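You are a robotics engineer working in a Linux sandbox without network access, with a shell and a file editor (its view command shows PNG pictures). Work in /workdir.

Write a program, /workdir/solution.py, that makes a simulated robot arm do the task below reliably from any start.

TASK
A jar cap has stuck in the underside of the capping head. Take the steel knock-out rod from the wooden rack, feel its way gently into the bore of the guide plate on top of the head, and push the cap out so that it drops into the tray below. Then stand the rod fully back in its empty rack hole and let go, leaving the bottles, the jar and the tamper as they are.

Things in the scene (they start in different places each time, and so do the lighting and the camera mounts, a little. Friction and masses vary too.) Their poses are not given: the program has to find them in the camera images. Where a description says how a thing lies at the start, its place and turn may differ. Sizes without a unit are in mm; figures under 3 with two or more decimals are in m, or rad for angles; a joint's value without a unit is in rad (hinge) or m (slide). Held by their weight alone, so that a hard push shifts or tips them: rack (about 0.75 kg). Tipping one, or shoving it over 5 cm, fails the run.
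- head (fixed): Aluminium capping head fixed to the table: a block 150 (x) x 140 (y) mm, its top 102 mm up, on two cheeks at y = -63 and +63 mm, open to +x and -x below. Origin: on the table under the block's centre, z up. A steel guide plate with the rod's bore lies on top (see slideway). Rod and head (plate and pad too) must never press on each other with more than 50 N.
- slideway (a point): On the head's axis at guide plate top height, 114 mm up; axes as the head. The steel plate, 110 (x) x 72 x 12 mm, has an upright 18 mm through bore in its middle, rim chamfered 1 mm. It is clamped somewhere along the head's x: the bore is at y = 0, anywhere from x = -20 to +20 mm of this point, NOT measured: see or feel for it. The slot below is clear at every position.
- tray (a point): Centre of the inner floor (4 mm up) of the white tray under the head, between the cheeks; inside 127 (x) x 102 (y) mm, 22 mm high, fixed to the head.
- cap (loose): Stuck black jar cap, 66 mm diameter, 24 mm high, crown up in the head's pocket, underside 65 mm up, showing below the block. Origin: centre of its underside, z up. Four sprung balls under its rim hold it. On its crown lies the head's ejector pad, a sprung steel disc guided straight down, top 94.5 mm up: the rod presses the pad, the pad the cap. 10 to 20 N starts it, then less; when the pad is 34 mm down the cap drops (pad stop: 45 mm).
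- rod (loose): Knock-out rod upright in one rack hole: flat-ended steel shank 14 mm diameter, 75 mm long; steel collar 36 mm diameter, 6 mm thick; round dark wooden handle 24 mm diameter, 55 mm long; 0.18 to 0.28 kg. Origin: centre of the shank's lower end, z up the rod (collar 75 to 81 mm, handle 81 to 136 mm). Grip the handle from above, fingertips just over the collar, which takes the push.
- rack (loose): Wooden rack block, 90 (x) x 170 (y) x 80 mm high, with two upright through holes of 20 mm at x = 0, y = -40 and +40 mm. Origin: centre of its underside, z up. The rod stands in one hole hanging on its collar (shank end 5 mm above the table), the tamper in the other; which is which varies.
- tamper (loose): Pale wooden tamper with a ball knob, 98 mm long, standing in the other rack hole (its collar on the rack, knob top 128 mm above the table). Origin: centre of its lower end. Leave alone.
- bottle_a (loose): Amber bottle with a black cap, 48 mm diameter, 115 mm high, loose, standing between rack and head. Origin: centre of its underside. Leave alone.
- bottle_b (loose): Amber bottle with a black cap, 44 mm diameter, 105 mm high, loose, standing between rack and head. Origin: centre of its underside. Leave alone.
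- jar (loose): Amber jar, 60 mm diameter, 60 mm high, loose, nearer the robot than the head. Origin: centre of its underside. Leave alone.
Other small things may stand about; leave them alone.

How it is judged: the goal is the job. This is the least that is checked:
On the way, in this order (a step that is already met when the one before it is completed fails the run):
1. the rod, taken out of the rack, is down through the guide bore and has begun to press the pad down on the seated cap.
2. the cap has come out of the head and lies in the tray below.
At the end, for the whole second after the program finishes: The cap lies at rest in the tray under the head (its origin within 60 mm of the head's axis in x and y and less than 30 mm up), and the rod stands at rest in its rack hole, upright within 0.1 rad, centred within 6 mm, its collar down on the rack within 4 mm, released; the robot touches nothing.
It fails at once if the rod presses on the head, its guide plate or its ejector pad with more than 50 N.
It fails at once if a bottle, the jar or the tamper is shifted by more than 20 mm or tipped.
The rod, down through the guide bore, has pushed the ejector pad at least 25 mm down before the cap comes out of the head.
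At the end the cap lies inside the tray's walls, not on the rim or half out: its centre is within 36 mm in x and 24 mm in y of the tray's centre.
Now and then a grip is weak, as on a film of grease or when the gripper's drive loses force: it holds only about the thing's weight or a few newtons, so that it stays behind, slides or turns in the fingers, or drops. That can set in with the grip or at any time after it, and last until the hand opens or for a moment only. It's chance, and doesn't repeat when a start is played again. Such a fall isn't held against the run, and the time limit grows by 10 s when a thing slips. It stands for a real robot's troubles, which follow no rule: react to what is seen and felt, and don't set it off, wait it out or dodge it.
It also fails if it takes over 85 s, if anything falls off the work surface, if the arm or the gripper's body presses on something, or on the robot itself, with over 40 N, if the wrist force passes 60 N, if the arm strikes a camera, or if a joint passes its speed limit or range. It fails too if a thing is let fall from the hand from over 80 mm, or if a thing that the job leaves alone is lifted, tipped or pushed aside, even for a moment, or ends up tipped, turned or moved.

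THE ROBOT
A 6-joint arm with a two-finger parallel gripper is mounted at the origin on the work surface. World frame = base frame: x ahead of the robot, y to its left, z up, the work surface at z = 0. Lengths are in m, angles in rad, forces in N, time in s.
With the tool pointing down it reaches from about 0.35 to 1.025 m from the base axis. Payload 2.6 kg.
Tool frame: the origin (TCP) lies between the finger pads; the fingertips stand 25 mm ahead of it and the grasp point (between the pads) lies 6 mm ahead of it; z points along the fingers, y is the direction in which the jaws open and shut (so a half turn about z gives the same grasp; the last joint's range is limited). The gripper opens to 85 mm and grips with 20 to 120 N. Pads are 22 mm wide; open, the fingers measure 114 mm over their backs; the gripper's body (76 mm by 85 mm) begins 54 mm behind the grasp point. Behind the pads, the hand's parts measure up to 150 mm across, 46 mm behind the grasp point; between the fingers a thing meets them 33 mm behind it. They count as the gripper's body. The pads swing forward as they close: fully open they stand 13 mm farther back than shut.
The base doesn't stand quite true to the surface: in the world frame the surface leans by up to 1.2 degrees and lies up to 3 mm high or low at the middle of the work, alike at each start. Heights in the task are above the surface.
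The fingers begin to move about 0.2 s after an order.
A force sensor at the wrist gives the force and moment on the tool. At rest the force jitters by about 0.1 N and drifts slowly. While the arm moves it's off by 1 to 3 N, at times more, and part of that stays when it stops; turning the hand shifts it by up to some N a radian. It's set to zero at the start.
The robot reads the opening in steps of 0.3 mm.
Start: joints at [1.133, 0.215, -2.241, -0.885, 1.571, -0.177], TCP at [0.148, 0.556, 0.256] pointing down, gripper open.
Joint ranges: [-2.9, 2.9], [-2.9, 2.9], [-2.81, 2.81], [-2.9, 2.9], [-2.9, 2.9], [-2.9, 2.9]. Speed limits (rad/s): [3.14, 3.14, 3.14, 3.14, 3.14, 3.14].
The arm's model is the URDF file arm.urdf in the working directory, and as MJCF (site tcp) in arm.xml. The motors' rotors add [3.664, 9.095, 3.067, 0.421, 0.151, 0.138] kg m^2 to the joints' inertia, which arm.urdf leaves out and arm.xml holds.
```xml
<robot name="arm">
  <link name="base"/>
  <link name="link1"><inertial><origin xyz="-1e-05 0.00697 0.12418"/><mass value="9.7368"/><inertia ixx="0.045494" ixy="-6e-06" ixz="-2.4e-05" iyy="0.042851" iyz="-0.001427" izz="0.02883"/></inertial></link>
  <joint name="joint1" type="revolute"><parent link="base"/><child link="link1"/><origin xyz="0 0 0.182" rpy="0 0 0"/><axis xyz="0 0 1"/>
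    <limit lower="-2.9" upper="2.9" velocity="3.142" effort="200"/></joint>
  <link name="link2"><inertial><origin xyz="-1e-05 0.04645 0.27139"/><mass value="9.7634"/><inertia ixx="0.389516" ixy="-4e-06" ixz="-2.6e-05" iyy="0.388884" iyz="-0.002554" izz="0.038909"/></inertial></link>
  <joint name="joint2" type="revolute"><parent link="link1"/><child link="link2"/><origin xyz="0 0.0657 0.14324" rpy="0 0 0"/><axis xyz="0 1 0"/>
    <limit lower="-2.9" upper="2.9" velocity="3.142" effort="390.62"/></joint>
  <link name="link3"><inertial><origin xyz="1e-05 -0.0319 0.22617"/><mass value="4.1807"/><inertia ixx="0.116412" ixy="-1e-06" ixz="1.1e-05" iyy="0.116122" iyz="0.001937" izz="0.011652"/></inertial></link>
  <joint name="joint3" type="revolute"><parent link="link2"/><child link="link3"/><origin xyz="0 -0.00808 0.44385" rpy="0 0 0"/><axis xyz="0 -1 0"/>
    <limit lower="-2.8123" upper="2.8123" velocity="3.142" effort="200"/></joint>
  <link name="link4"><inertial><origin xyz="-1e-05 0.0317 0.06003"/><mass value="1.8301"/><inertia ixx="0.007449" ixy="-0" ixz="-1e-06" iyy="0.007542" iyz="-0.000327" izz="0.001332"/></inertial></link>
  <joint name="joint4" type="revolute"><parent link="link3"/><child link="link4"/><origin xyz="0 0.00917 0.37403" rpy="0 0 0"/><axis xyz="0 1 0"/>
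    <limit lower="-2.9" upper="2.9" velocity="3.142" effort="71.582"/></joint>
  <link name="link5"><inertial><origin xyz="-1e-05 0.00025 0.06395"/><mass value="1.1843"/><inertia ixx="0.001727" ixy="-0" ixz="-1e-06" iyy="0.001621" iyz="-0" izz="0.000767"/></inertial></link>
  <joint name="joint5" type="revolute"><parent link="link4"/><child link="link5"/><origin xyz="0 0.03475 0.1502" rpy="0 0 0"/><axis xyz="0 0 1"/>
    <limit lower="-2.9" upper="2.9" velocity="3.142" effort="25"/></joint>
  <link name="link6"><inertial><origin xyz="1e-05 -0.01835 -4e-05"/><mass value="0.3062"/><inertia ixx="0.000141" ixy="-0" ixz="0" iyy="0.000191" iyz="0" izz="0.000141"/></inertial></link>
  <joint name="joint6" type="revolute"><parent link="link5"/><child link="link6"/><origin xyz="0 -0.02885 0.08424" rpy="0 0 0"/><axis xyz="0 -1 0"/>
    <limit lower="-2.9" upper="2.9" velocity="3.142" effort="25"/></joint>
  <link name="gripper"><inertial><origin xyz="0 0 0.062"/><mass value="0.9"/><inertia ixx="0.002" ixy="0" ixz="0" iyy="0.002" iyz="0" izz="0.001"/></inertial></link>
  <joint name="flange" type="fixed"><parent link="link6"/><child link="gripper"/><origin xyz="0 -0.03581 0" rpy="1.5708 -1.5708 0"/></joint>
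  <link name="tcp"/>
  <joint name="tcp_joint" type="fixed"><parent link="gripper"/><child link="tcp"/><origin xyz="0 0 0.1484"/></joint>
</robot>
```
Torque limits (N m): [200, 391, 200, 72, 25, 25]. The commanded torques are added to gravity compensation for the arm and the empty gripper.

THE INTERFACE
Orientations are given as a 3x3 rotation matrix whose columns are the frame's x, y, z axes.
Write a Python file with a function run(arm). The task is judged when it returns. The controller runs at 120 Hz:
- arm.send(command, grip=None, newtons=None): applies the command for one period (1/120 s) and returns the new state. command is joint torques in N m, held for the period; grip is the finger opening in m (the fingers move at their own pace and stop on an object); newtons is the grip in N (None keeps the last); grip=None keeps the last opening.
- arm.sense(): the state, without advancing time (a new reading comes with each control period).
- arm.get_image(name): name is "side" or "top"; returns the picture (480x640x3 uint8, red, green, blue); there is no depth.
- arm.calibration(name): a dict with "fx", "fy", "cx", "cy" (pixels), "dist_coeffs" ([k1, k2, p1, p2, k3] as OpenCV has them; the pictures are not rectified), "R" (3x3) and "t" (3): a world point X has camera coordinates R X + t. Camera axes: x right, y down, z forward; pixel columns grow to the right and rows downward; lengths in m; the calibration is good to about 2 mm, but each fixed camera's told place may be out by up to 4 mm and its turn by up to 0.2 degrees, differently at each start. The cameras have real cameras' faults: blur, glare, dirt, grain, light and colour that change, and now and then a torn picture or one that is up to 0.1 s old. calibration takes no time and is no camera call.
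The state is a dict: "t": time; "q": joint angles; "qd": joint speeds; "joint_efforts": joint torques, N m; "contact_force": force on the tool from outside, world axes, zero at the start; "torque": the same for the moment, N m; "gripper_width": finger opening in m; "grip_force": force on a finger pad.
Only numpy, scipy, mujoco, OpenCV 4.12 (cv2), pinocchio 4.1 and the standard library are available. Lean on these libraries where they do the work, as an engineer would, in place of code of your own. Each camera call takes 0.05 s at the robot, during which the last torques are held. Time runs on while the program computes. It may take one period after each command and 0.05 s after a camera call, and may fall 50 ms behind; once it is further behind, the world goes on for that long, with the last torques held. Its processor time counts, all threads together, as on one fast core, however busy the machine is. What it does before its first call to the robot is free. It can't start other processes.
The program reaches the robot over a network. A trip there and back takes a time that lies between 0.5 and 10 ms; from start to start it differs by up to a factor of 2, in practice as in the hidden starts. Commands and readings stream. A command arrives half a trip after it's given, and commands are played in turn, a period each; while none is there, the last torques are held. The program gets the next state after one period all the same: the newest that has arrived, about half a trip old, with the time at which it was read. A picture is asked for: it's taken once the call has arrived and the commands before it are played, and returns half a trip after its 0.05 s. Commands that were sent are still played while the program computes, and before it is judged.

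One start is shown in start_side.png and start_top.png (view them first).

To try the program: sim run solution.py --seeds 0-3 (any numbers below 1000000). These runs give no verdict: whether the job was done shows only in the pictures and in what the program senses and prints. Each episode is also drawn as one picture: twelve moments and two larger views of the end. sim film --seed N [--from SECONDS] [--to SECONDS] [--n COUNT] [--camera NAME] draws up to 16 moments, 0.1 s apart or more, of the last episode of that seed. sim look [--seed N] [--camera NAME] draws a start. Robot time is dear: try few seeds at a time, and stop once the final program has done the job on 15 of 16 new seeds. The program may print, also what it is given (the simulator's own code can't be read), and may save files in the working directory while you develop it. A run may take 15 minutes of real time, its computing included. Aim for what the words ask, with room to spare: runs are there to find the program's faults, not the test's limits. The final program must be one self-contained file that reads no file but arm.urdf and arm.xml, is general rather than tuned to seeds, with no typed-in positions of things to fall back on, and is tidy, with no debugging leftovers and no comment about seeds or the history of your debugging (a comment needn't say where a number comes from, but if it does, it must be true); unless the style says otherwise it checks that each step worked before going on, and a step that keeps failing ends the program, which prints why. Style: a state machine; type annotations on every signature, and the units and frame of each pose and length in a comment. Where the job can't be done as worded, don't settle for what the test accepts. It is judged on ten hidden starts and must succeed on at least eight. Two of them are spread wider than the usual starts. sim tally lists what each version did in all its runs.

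View /workdir/start_side.png

View /workdir/start_top.png

```bash
cd /workdir; ls -la; cat arm.xml; sim --help; nproc; python -V
```

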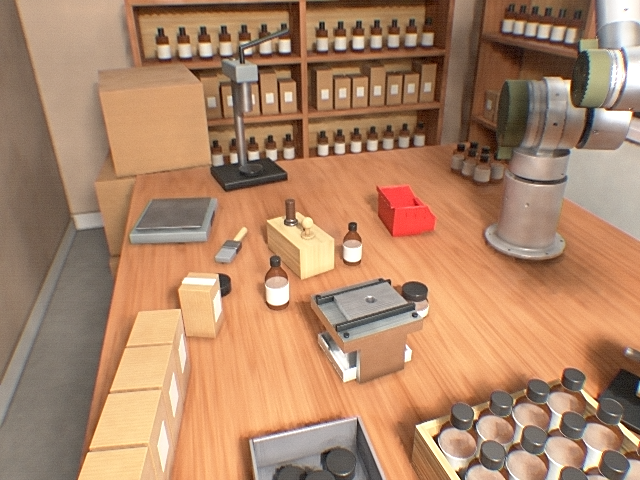

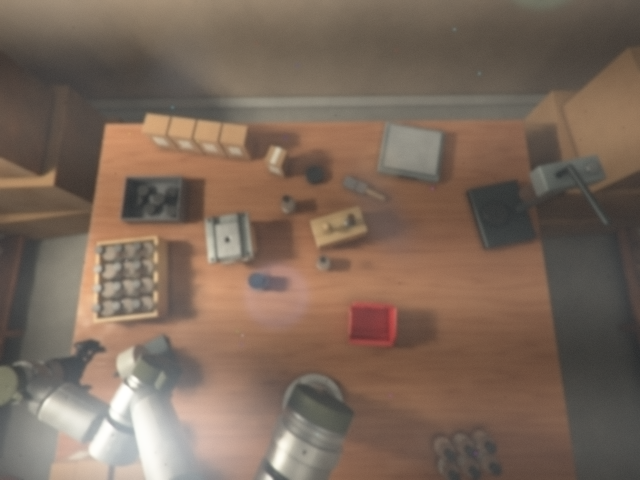

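```text
total 872
drwxr-xr-x  3 agent agent   4096 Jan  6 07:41 .
drwxr-xr-x 23 root  root    4096 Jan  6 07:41 ..
-rw-r--r--  1 agent agent   3045 Jan  1  1970 arm.urdf
-rw-r--r--  1 agent agent   2092 Jan  1  1970 arm.xml
drwxr-xr-x  2 agent agent   4096 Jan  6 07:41 pics
-rw-r--r--  1 agent agent 530511 Jan  1  1970 start_side.png
-rw-r--r--  1 agent agent 339822 Jan  1  1970 start_top.png
<mujoco model="arm">
  <compiler angle="radian" eulerseq="XYZ"/>
  <worldbody>
    <body name="link1" pos="0 0 0.182" euler="0 0 0">
      <joint name="joint1" axis="0 0 1" range="-2.9 2.9" armature="3.66"/>
      <inertial pos="-1e-05 0.00697 0.12418" mass="9.7368" fullinertia="0.045494 0.042851 0.02883 -6e-06 -2.4e-05 -0.001427"/>
      <body name="link2" pos="0 0.0657 0.14324" euler="0 0 0">
        <joint name="joint2" axis="0 1 0" range="-2.9 2.9" armature="9.1"/>
        <inertial pos="-1e-05 0.04645 0.27139" mass="9.7634" fullinertia="0.389516 0.388884 0.038909 -4e-06 -2.6e-05 -0.002554"/>
        <body name="link3" pos="0 -0.00808 0.44385" euler="0 0 0">
          <joint name="joint3" axis="0 -1 0" range="-2.8123 2.8123" armature="3.07"/>
          <inertial pos="1e-05 -0.0319 0.22617" mass="4.1807" fullinertia="0.116412 0.116122 0.011652 -1e-06 1.1e-05 0.001937"/>
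          <body name="link4" pos="0 0.00917 0.37403" euler="0 0 0">
            <joint name="joint4" axis="0 1 0" range="-2.9 2.9" armature="0.421"/>
            <inertial pos="-1e-05 0.0317 0.06003" mass="1.8301" fullinertia="0.007449 0.007542 0.001332 -0 -1e-06 -0.000327"/>
            <body name="link5" pos="0 0.03475 0.1502" euler="0 0 0">
              <joint name="joint5" axis="0 0 1" range="-2.9 2.9" armature="0.151"/>
              <inertial pos="-1e-05 0.00025 0.06395" mass="1.1843" fullinertia="0.001727 0.001621 0.000767 -0 -1e-06 -0"/>
              <body name="link6" pos="0 -0.02885 0.08424" euler="0 0 0">
                <joint name="joint6" axis="0 -1 0" range="-2.9 2.9" armature="0.138"/>
                <inertial pos="1e-05 -0.01835 -4e-05" mass="0.3062" fullinertia="0.000141 0.000191 0.000141 -0 0 0"/>
                <body name="gripper" pos="0 -0.03581 0" euler="1.5708 -1.5708 0">
                  <inertial pos="0 0 0.062" mass="0.9" diaginertia="0.002 0.002 0.001"/>
                  <site name="tcp" pos="0 0 0.1484"/>
                </body>
              </body>
            </body>
          </body>
        </body>
      </body>
    </body>
  </worldbody>
</mujoco>usage: sim [-h] {run,look,film,tally} ...

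positional arguments:
  {run,look,film,tally}

options:
  -h, --help            show this help message and exit
4
Python 3.13.15
```

```bash
cd /workdir; for c in run look film tally; do sim $c --help; done; ls pics; sim tally; python -c "import matplotlib, PIL" ; pip list 2>/dev/null
```

```text
usage: sim run [-h] [--seeds SEEDS] [--film] program

positional arguments:
  program

options:
  -h, --help     show this help message and exit
  --seeds SEEDS
  --film
usage: sim look [-h] [--seed SEED] [--camera CAMERA]

options:
  -h, --help       show this help message and exit
  --seed SEED
  --camera CAMERA
usage: sim film [-h] [--seed SEED] [--from START] [--to STOP] [--n N]
                [--camera CAMERA]

options:
  -h, --help       show this help message and exit
  --seed SEED
  --from START
  --to STOP
  --n N
  --camera CAMERA
usage: sim tally [-h] [program]

positional arguments:
  program

options:
  -h, --help  show this help message and exit
no runs yet
Traceback (most recent call last):
  File "<string>", line 1, in <module>
    import matplotlib, PIL
ModuleNotFoundError: No module named 'matplotlib'
```

```bash
cd /workdir; mkdir -p data; cat > cap.py <<'E'
import numpy as np, pickle, time, os
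def run(arm):
    s=arm.sense(); q0=np.array(s['q'])
    d={'cal':{n:arm.calibration(n) for n in('side','top')},'side':[],'top':[],'s':s}
    for i in range(4):
        for n in ('side','top'):
            d[n].append(arm.get_image(n))
    s=arm.sense()
    print(s)
    k=len(os.listdir('/workdir/data'))
    pickle.dump(d,open('/workdir/data/%d.pkl'%time.time_ns(),'wb'))
    print(d['cal'])
E
time sim run cap.py --seeds 0-1; ls data pics; sim look --seed 2
```

```text
seed 0: ran (1.71 s)
  peaks (forces smoothed over 0.04 s; joint_speed as a share of its limit): {'wrist_N': 0.84, 'joint_speed': 0.01}
  printed:
    {'t': 0.4083, 'q': array([ 1.13355281,  0.22091404, -2.24669282, -0.88145858,  1.57083915,
           -0.17750298]), 'qd': array([ 0.00018871,  0.0005793 , -0.00044308,  0.00035607, -0.00042934,
            0.0001782 ]), 'joint_efforts': array([ -0.1646156 , -34.65438094,  22.15271196,  -6.31698129,
            -0.03842452,  -0.05716982]), 'contact_force': array([-0.16269451, -0.29365176, -0.32768448]), 'torque': array([-0.01500759,  0.00857469,  0.00246404]), 'grip_force': 0.0, 'gripper_width': 0.08551399999999999}
    {'side': {'fx': 494.19, 'fy': 494.19, 'cx': 316.42, 'cy': 217.2, 'dist_coeffs': array([0., 0., 0., 0., 0.]), 'R': array([[-0.97508404,  0.22105712,  0.0185703 ],
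           [ 0.07728589,  0.41698676, -0.90562074],
           [-0.20793749, -0.88162111, -0.42368174]]), 't': array([0.53079234, 0.06752291, 1.23548619])}, 'top': {'fx': 352.15999999999997, 'fy': 352.15999999999997, 'cx': 328.53999999999996, 'cy': 232.38, 'dist_coeffs': array([0., 0., 0., 0., 0.]), 'R': array([[-0.02244388, -0.9995967 ,  0.01739839],
           [-0.97454462,  0.01799179, -0.22347053],
           [ 0.22306737, -0.02197105, -0.9745554 ]]), 't': array([-0.05652976,  0.53545519,  1.11057722])}}
seed 1: ran (1.71 s)
  peaks (forces smoothed over 0.04 s; joint_speed as a share of its limit): {'wrist_N': 0.84, 'joint_speed': 0.01}
  printed:
    {'t': 0.4083, 'q': array([ 1.13357704,  0.22095615, -2.24668243, -0.88147218,  1.5707977 ,
           -0.17747897]), 'qd': array([ 1.57491961e-04,  4.17513650e-04,  6.52309983e-04, -9.22801018e-05,
           -5.97820403e-04, -1.24428616e-04]), 'joint_efforts': array([-2.09532530e-01, -3.46859336e+01,  2.21828496e+01, -6.32493226e+00,
           -6.06988063e-03,  5.85558798e-02]), 'contact_force': array([-0.01521798, -0.06938021, -0.32099844]), 'torque': array([-0.00563283, -0.00112315,  0.00575846]), 'grip_force': 0.0, 'gripper_width': 0.08551399999999999}
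    {'side': {'fx': 494.19, 'fy': 494.19, 'cx': 316.42, 'cy': 217.2, 'dist_coeffs': array([0., 0., 0., 0., 0.]), 'R': array([[-0.96999695,  0.24229896, -0.01992833],
           [ 0.12230365,  0.41548665, -0.90133937],
           [-0.21011364, -0.87673374, -0.43265483]]), 't': array([0.52525367, 0.03826856, 1.25661582])}, 'top': {'fx': 352.15999999999997, 'fy': 352.15999999999997, 'cx': 328.53999999999996, 'cy': 232.38, 'dist_coeffs': array([0., 0., 0., 0., 0.]), 'R': array([[-0.03833365, -0.99920513,  0.01093833],
           [-0.97234964,  0.03477541, -0.23092609],
           [ 0.23036214, -0.01948812, -0.97290981]]), 't': array([-0.03497585,  0.53488696,  1.132273  ])}}
2 run
data:
1799221406745725553.pkl
1799221407328056108.pkl

pics:
picture: /workdir/pics/look_1.png

real	0m14.690s
user	0m0.033s
sys	0m0.000s
```

```bash
cd /workdir; sed -i 's/    print(.*//' cap.py; time sim run cap.py --seeds 2-15 | grep -v peaks; python - <<'E'
import glob,os,pickle,cv2,numpy as np
fs=sorted(glob.glob('data/*.pkl'))
for i,f in enumerate(fs): os.rename(f,'data/s%d.pk'%i)
D=[pickle.load(open('data/s%d.pk'%i,'rb')) for i in range(len(fs))]
for n in ('side','top'):
  for k in range(0,16,8):
    ims=[d[n][0][...,::-1] for d in D[k:k+8]]
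    if n=='side': ims=[cv2.resize(m[130:430,130:530],None,fx=1.25,fy=1.25) for m in ims]
    else: ims=[cv2.resize(m[130:350,160:440],None,fx=1.8,fy=1.8) for m in ims]
    cv2.imwrite(f'm_{n}{k}.png',np.vstack([np.hstack(ims[:4]),np.hstack(ims[4:])]))
E
```

View /workdir/m_side0.png

View /workdir/m_top0.png

View /workdir/m_side8.png

View /workdir/m_top8.png

```text
seed 2: ran (1.71 s)
seed 3: ran (1.71 s)
seed 4: ran (1.71 s)
seed 5: ran (1.71 s)
seed 6: ran (1.71 s)
seed 7: ran (1.71 s)
seed 8: ran (1.71 s)
seed 9: ran (1.71 s)
seed 10: ran (1.71 s)
seed 11: ran (1.71 s)
seed 12: ran (1.71 s)
seed 13: ran (1.71 s)
seed 14: ran (1.71 s)
seed 15: ran (1.71 s)
14 run

real	1m9.314s
user	0m0.042s
sys	0m0.005s
```

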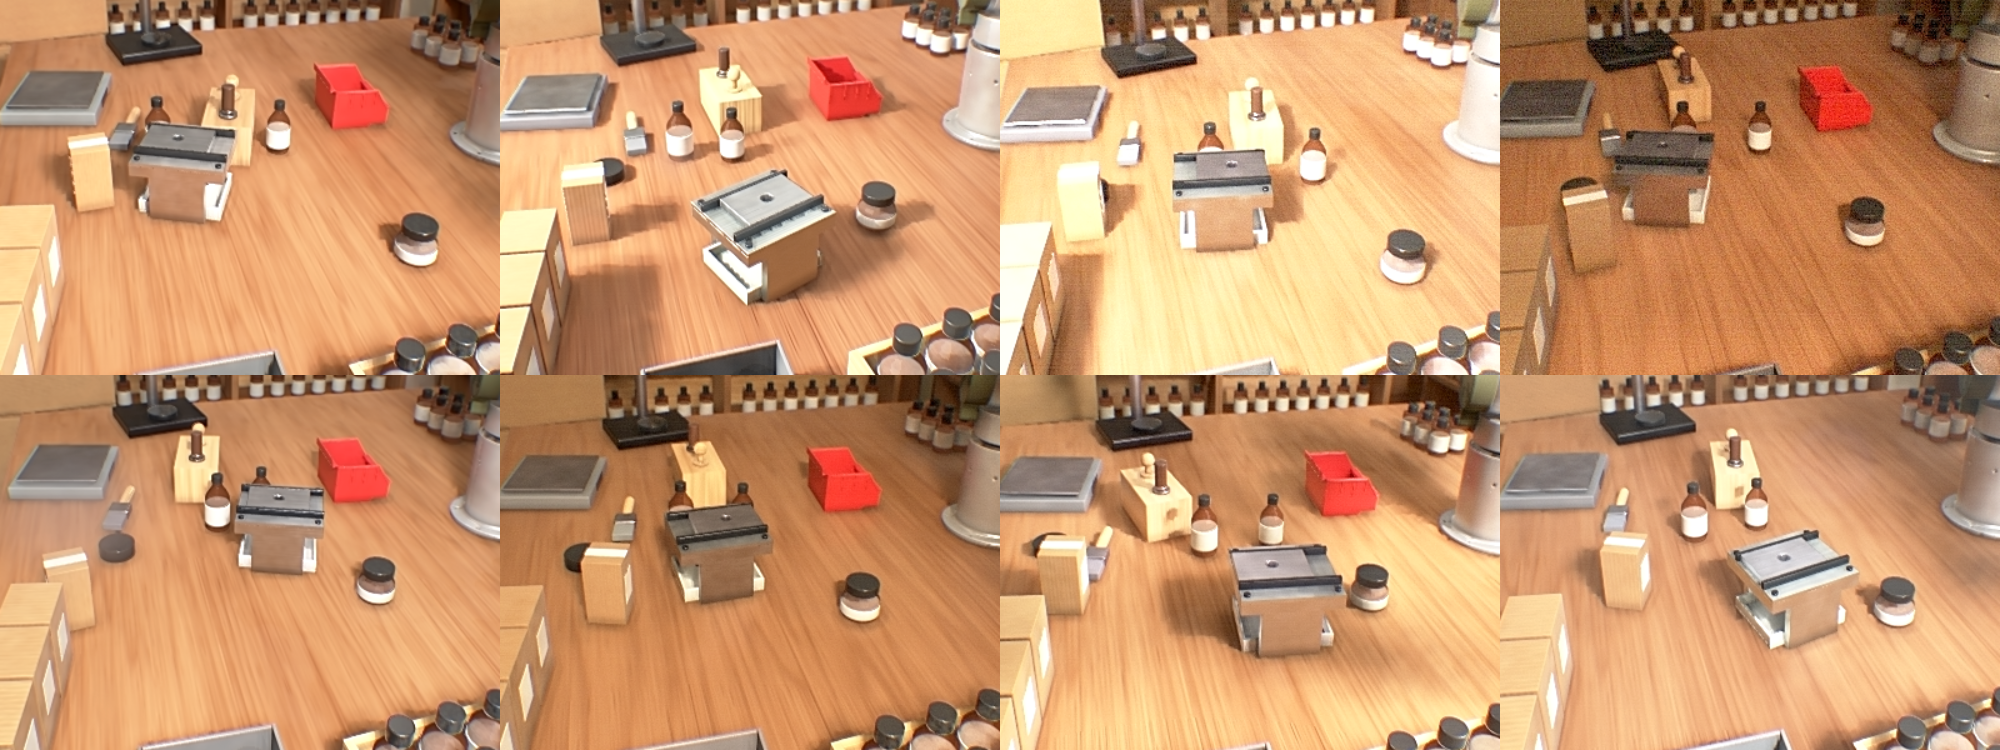

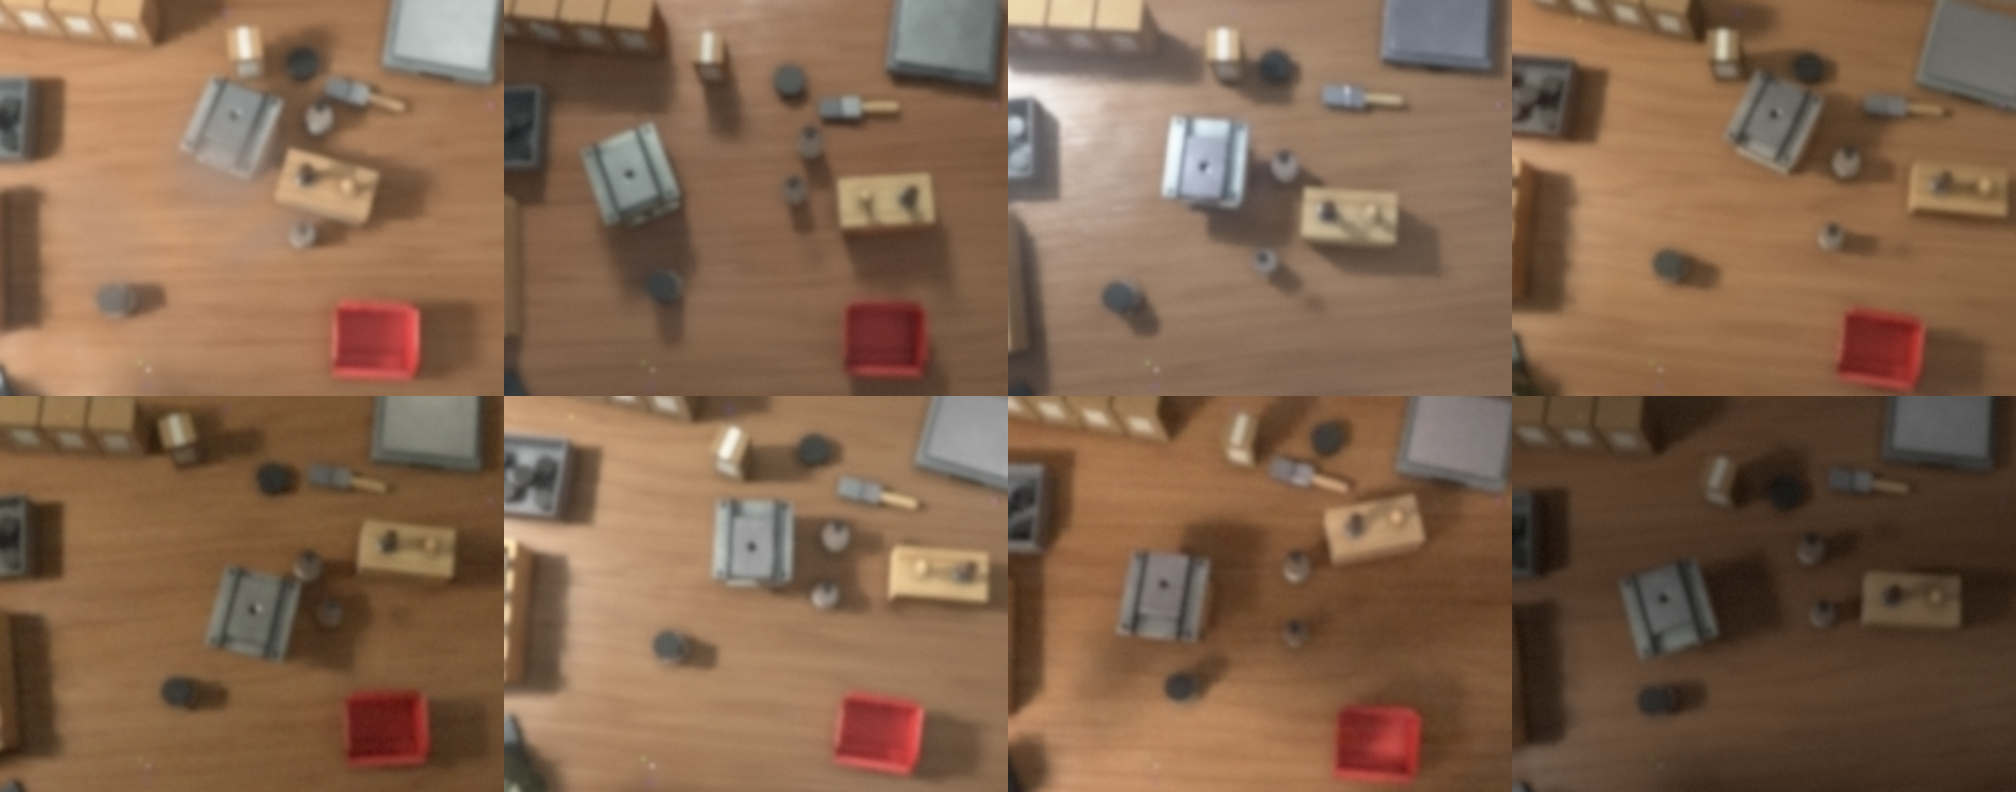

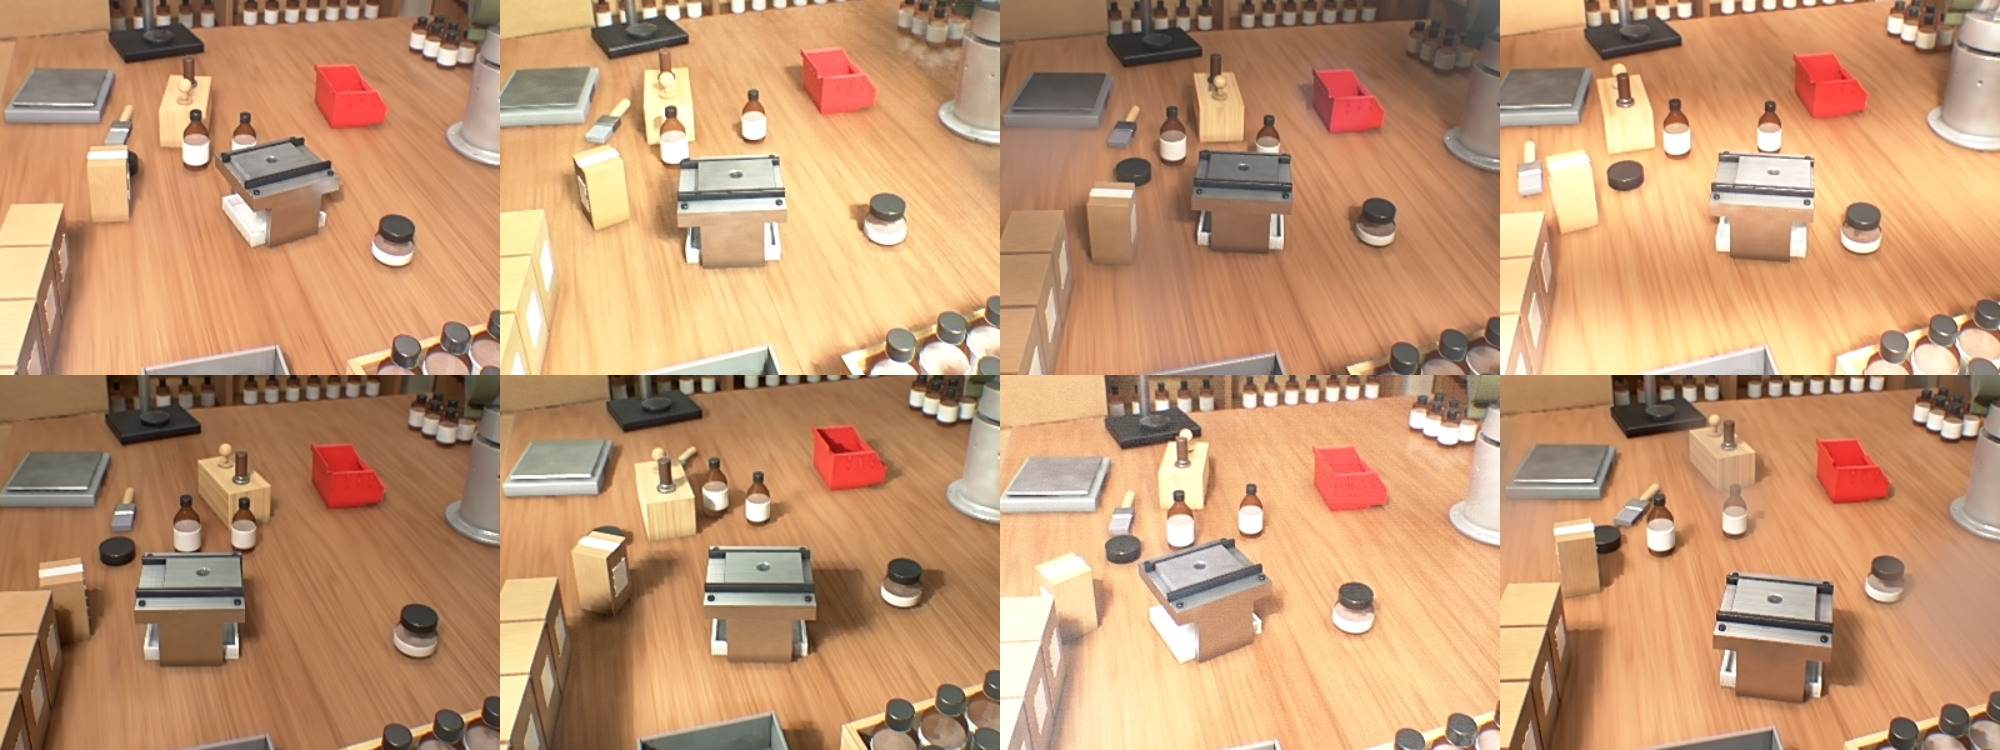

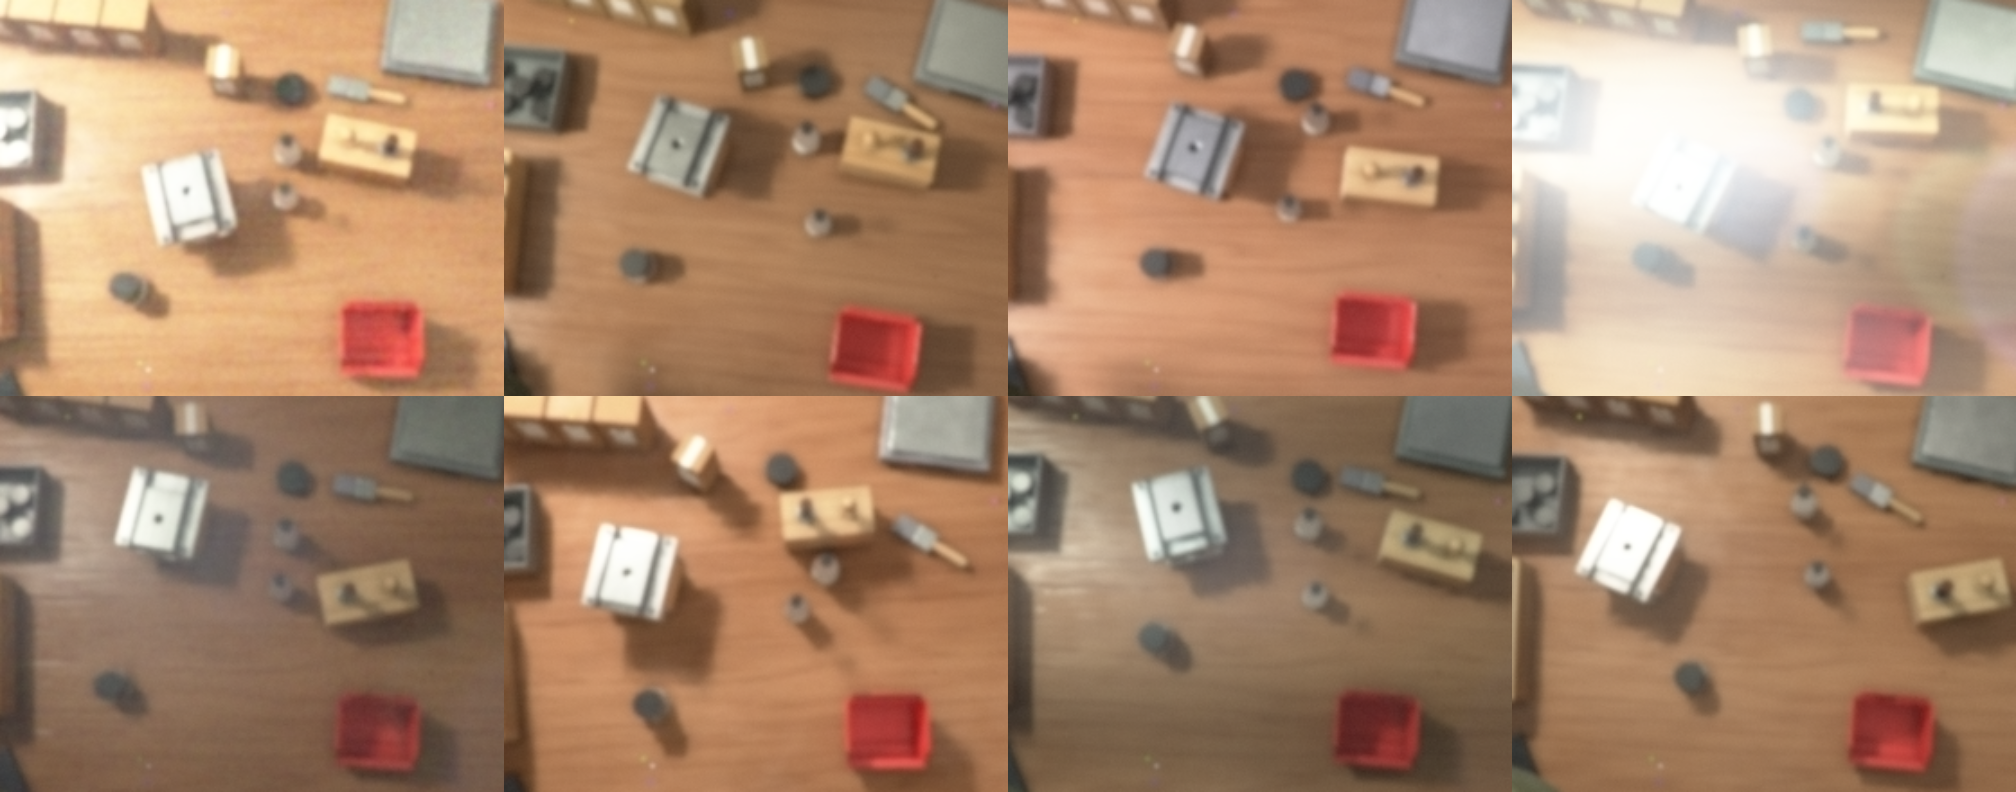

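```bash
cd /workdir; cat > ut.py <<'E'
import pickle,cv2,numpy as np
def load(i): return pickle.load(open('data/s%d.pk'%i,'rb'))
def proj(c,X):
    Y=X@c['R'].T+c['t']; return np.stack([c['fx']*Y[...,0]/Y[...,2]+c['cx'],c['fy']*Y[...,1]/Y[...,2]+c['cy']],-1)
def ortho(im,c,z,x0,x1,y0,y1,r):
    xs=np.arange(x1,x0,-r); ys=np.arange(y1,y0,-r)
    X=np.stack(list(np.meshgrid(xs,ys,indexing='ij'))+[np.full((len(xs),len(ys)),z)],-1)
    p=proj(c,X).astype('f4'); return cv2.remap(im,p[...,0],p[...,1],cv2.INTER_CUBIC)
def med(d,n): return np.median(d[n],0).astype('u1')
def grid(ims,n):
    ims=list(ims)
    while len(ims)%n: ims.append(ims[0]*0)
    return np.vstack([np.hstack(ims[i:i+n]) for i in range(0,len(ims),n)])
E
python - <<'E'
from ut import *
o=[]
for i in (0,1,3,11):
    d=load(i)
    for n in('side','top'):
        c=d['cal'][n]; print(n,-c['R'].T@c['t'],c['dist_coeffs'])
        o.append(ortho(med(d,n),c,.114,.35,.9,-.35,.45,.001)[...,::-1])
cv2.imwrite('a.png',grid(o,2))
d=load(1);e=load(13)
cv2.imwrite('b.png',np.hstack([cv2.resize(med(d,'side')[160:390,260:420,::-1],None,fx=5,fy=5,interpolation=cv2.INTER_CUBIC),cv2.resize(med(e,'side')[160:390,220:400,::-1],None,fx=5,fy=5,interpolation=cv2.INTER_CUBIC)]))
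E
```

View /workdir/a.png

View /workdir/b.png

```text
side [0.76925247 0.94373913 0.5747461 ] [0. 0. 0. 0. 0.]
top [ 0.27282269 -0.04174021  1.202961  ] [0. 0. 0. 0. 0.]
side [0.7688462  0.958549   0.58864129] [0. 0. 0. 0. 0.]
top [ 0.25792355 -0.03148309  1.22550144] [0. 0. 0. 0. 0.]
side [0.78465853 0.93238038 0.60354708] [0. 0. 0. 0. 0.]
top [ 0.25859535 -0.04421031  1.23000897] [0. 0. 0. 0. 0.]
side [0.77552634 0.94263224 0.61511272] [0. 0. 0. 0. 0.]
top [ 0.26499512 -0.03874211  1.23533863] [0. 0. 0. 0. 0.]
```

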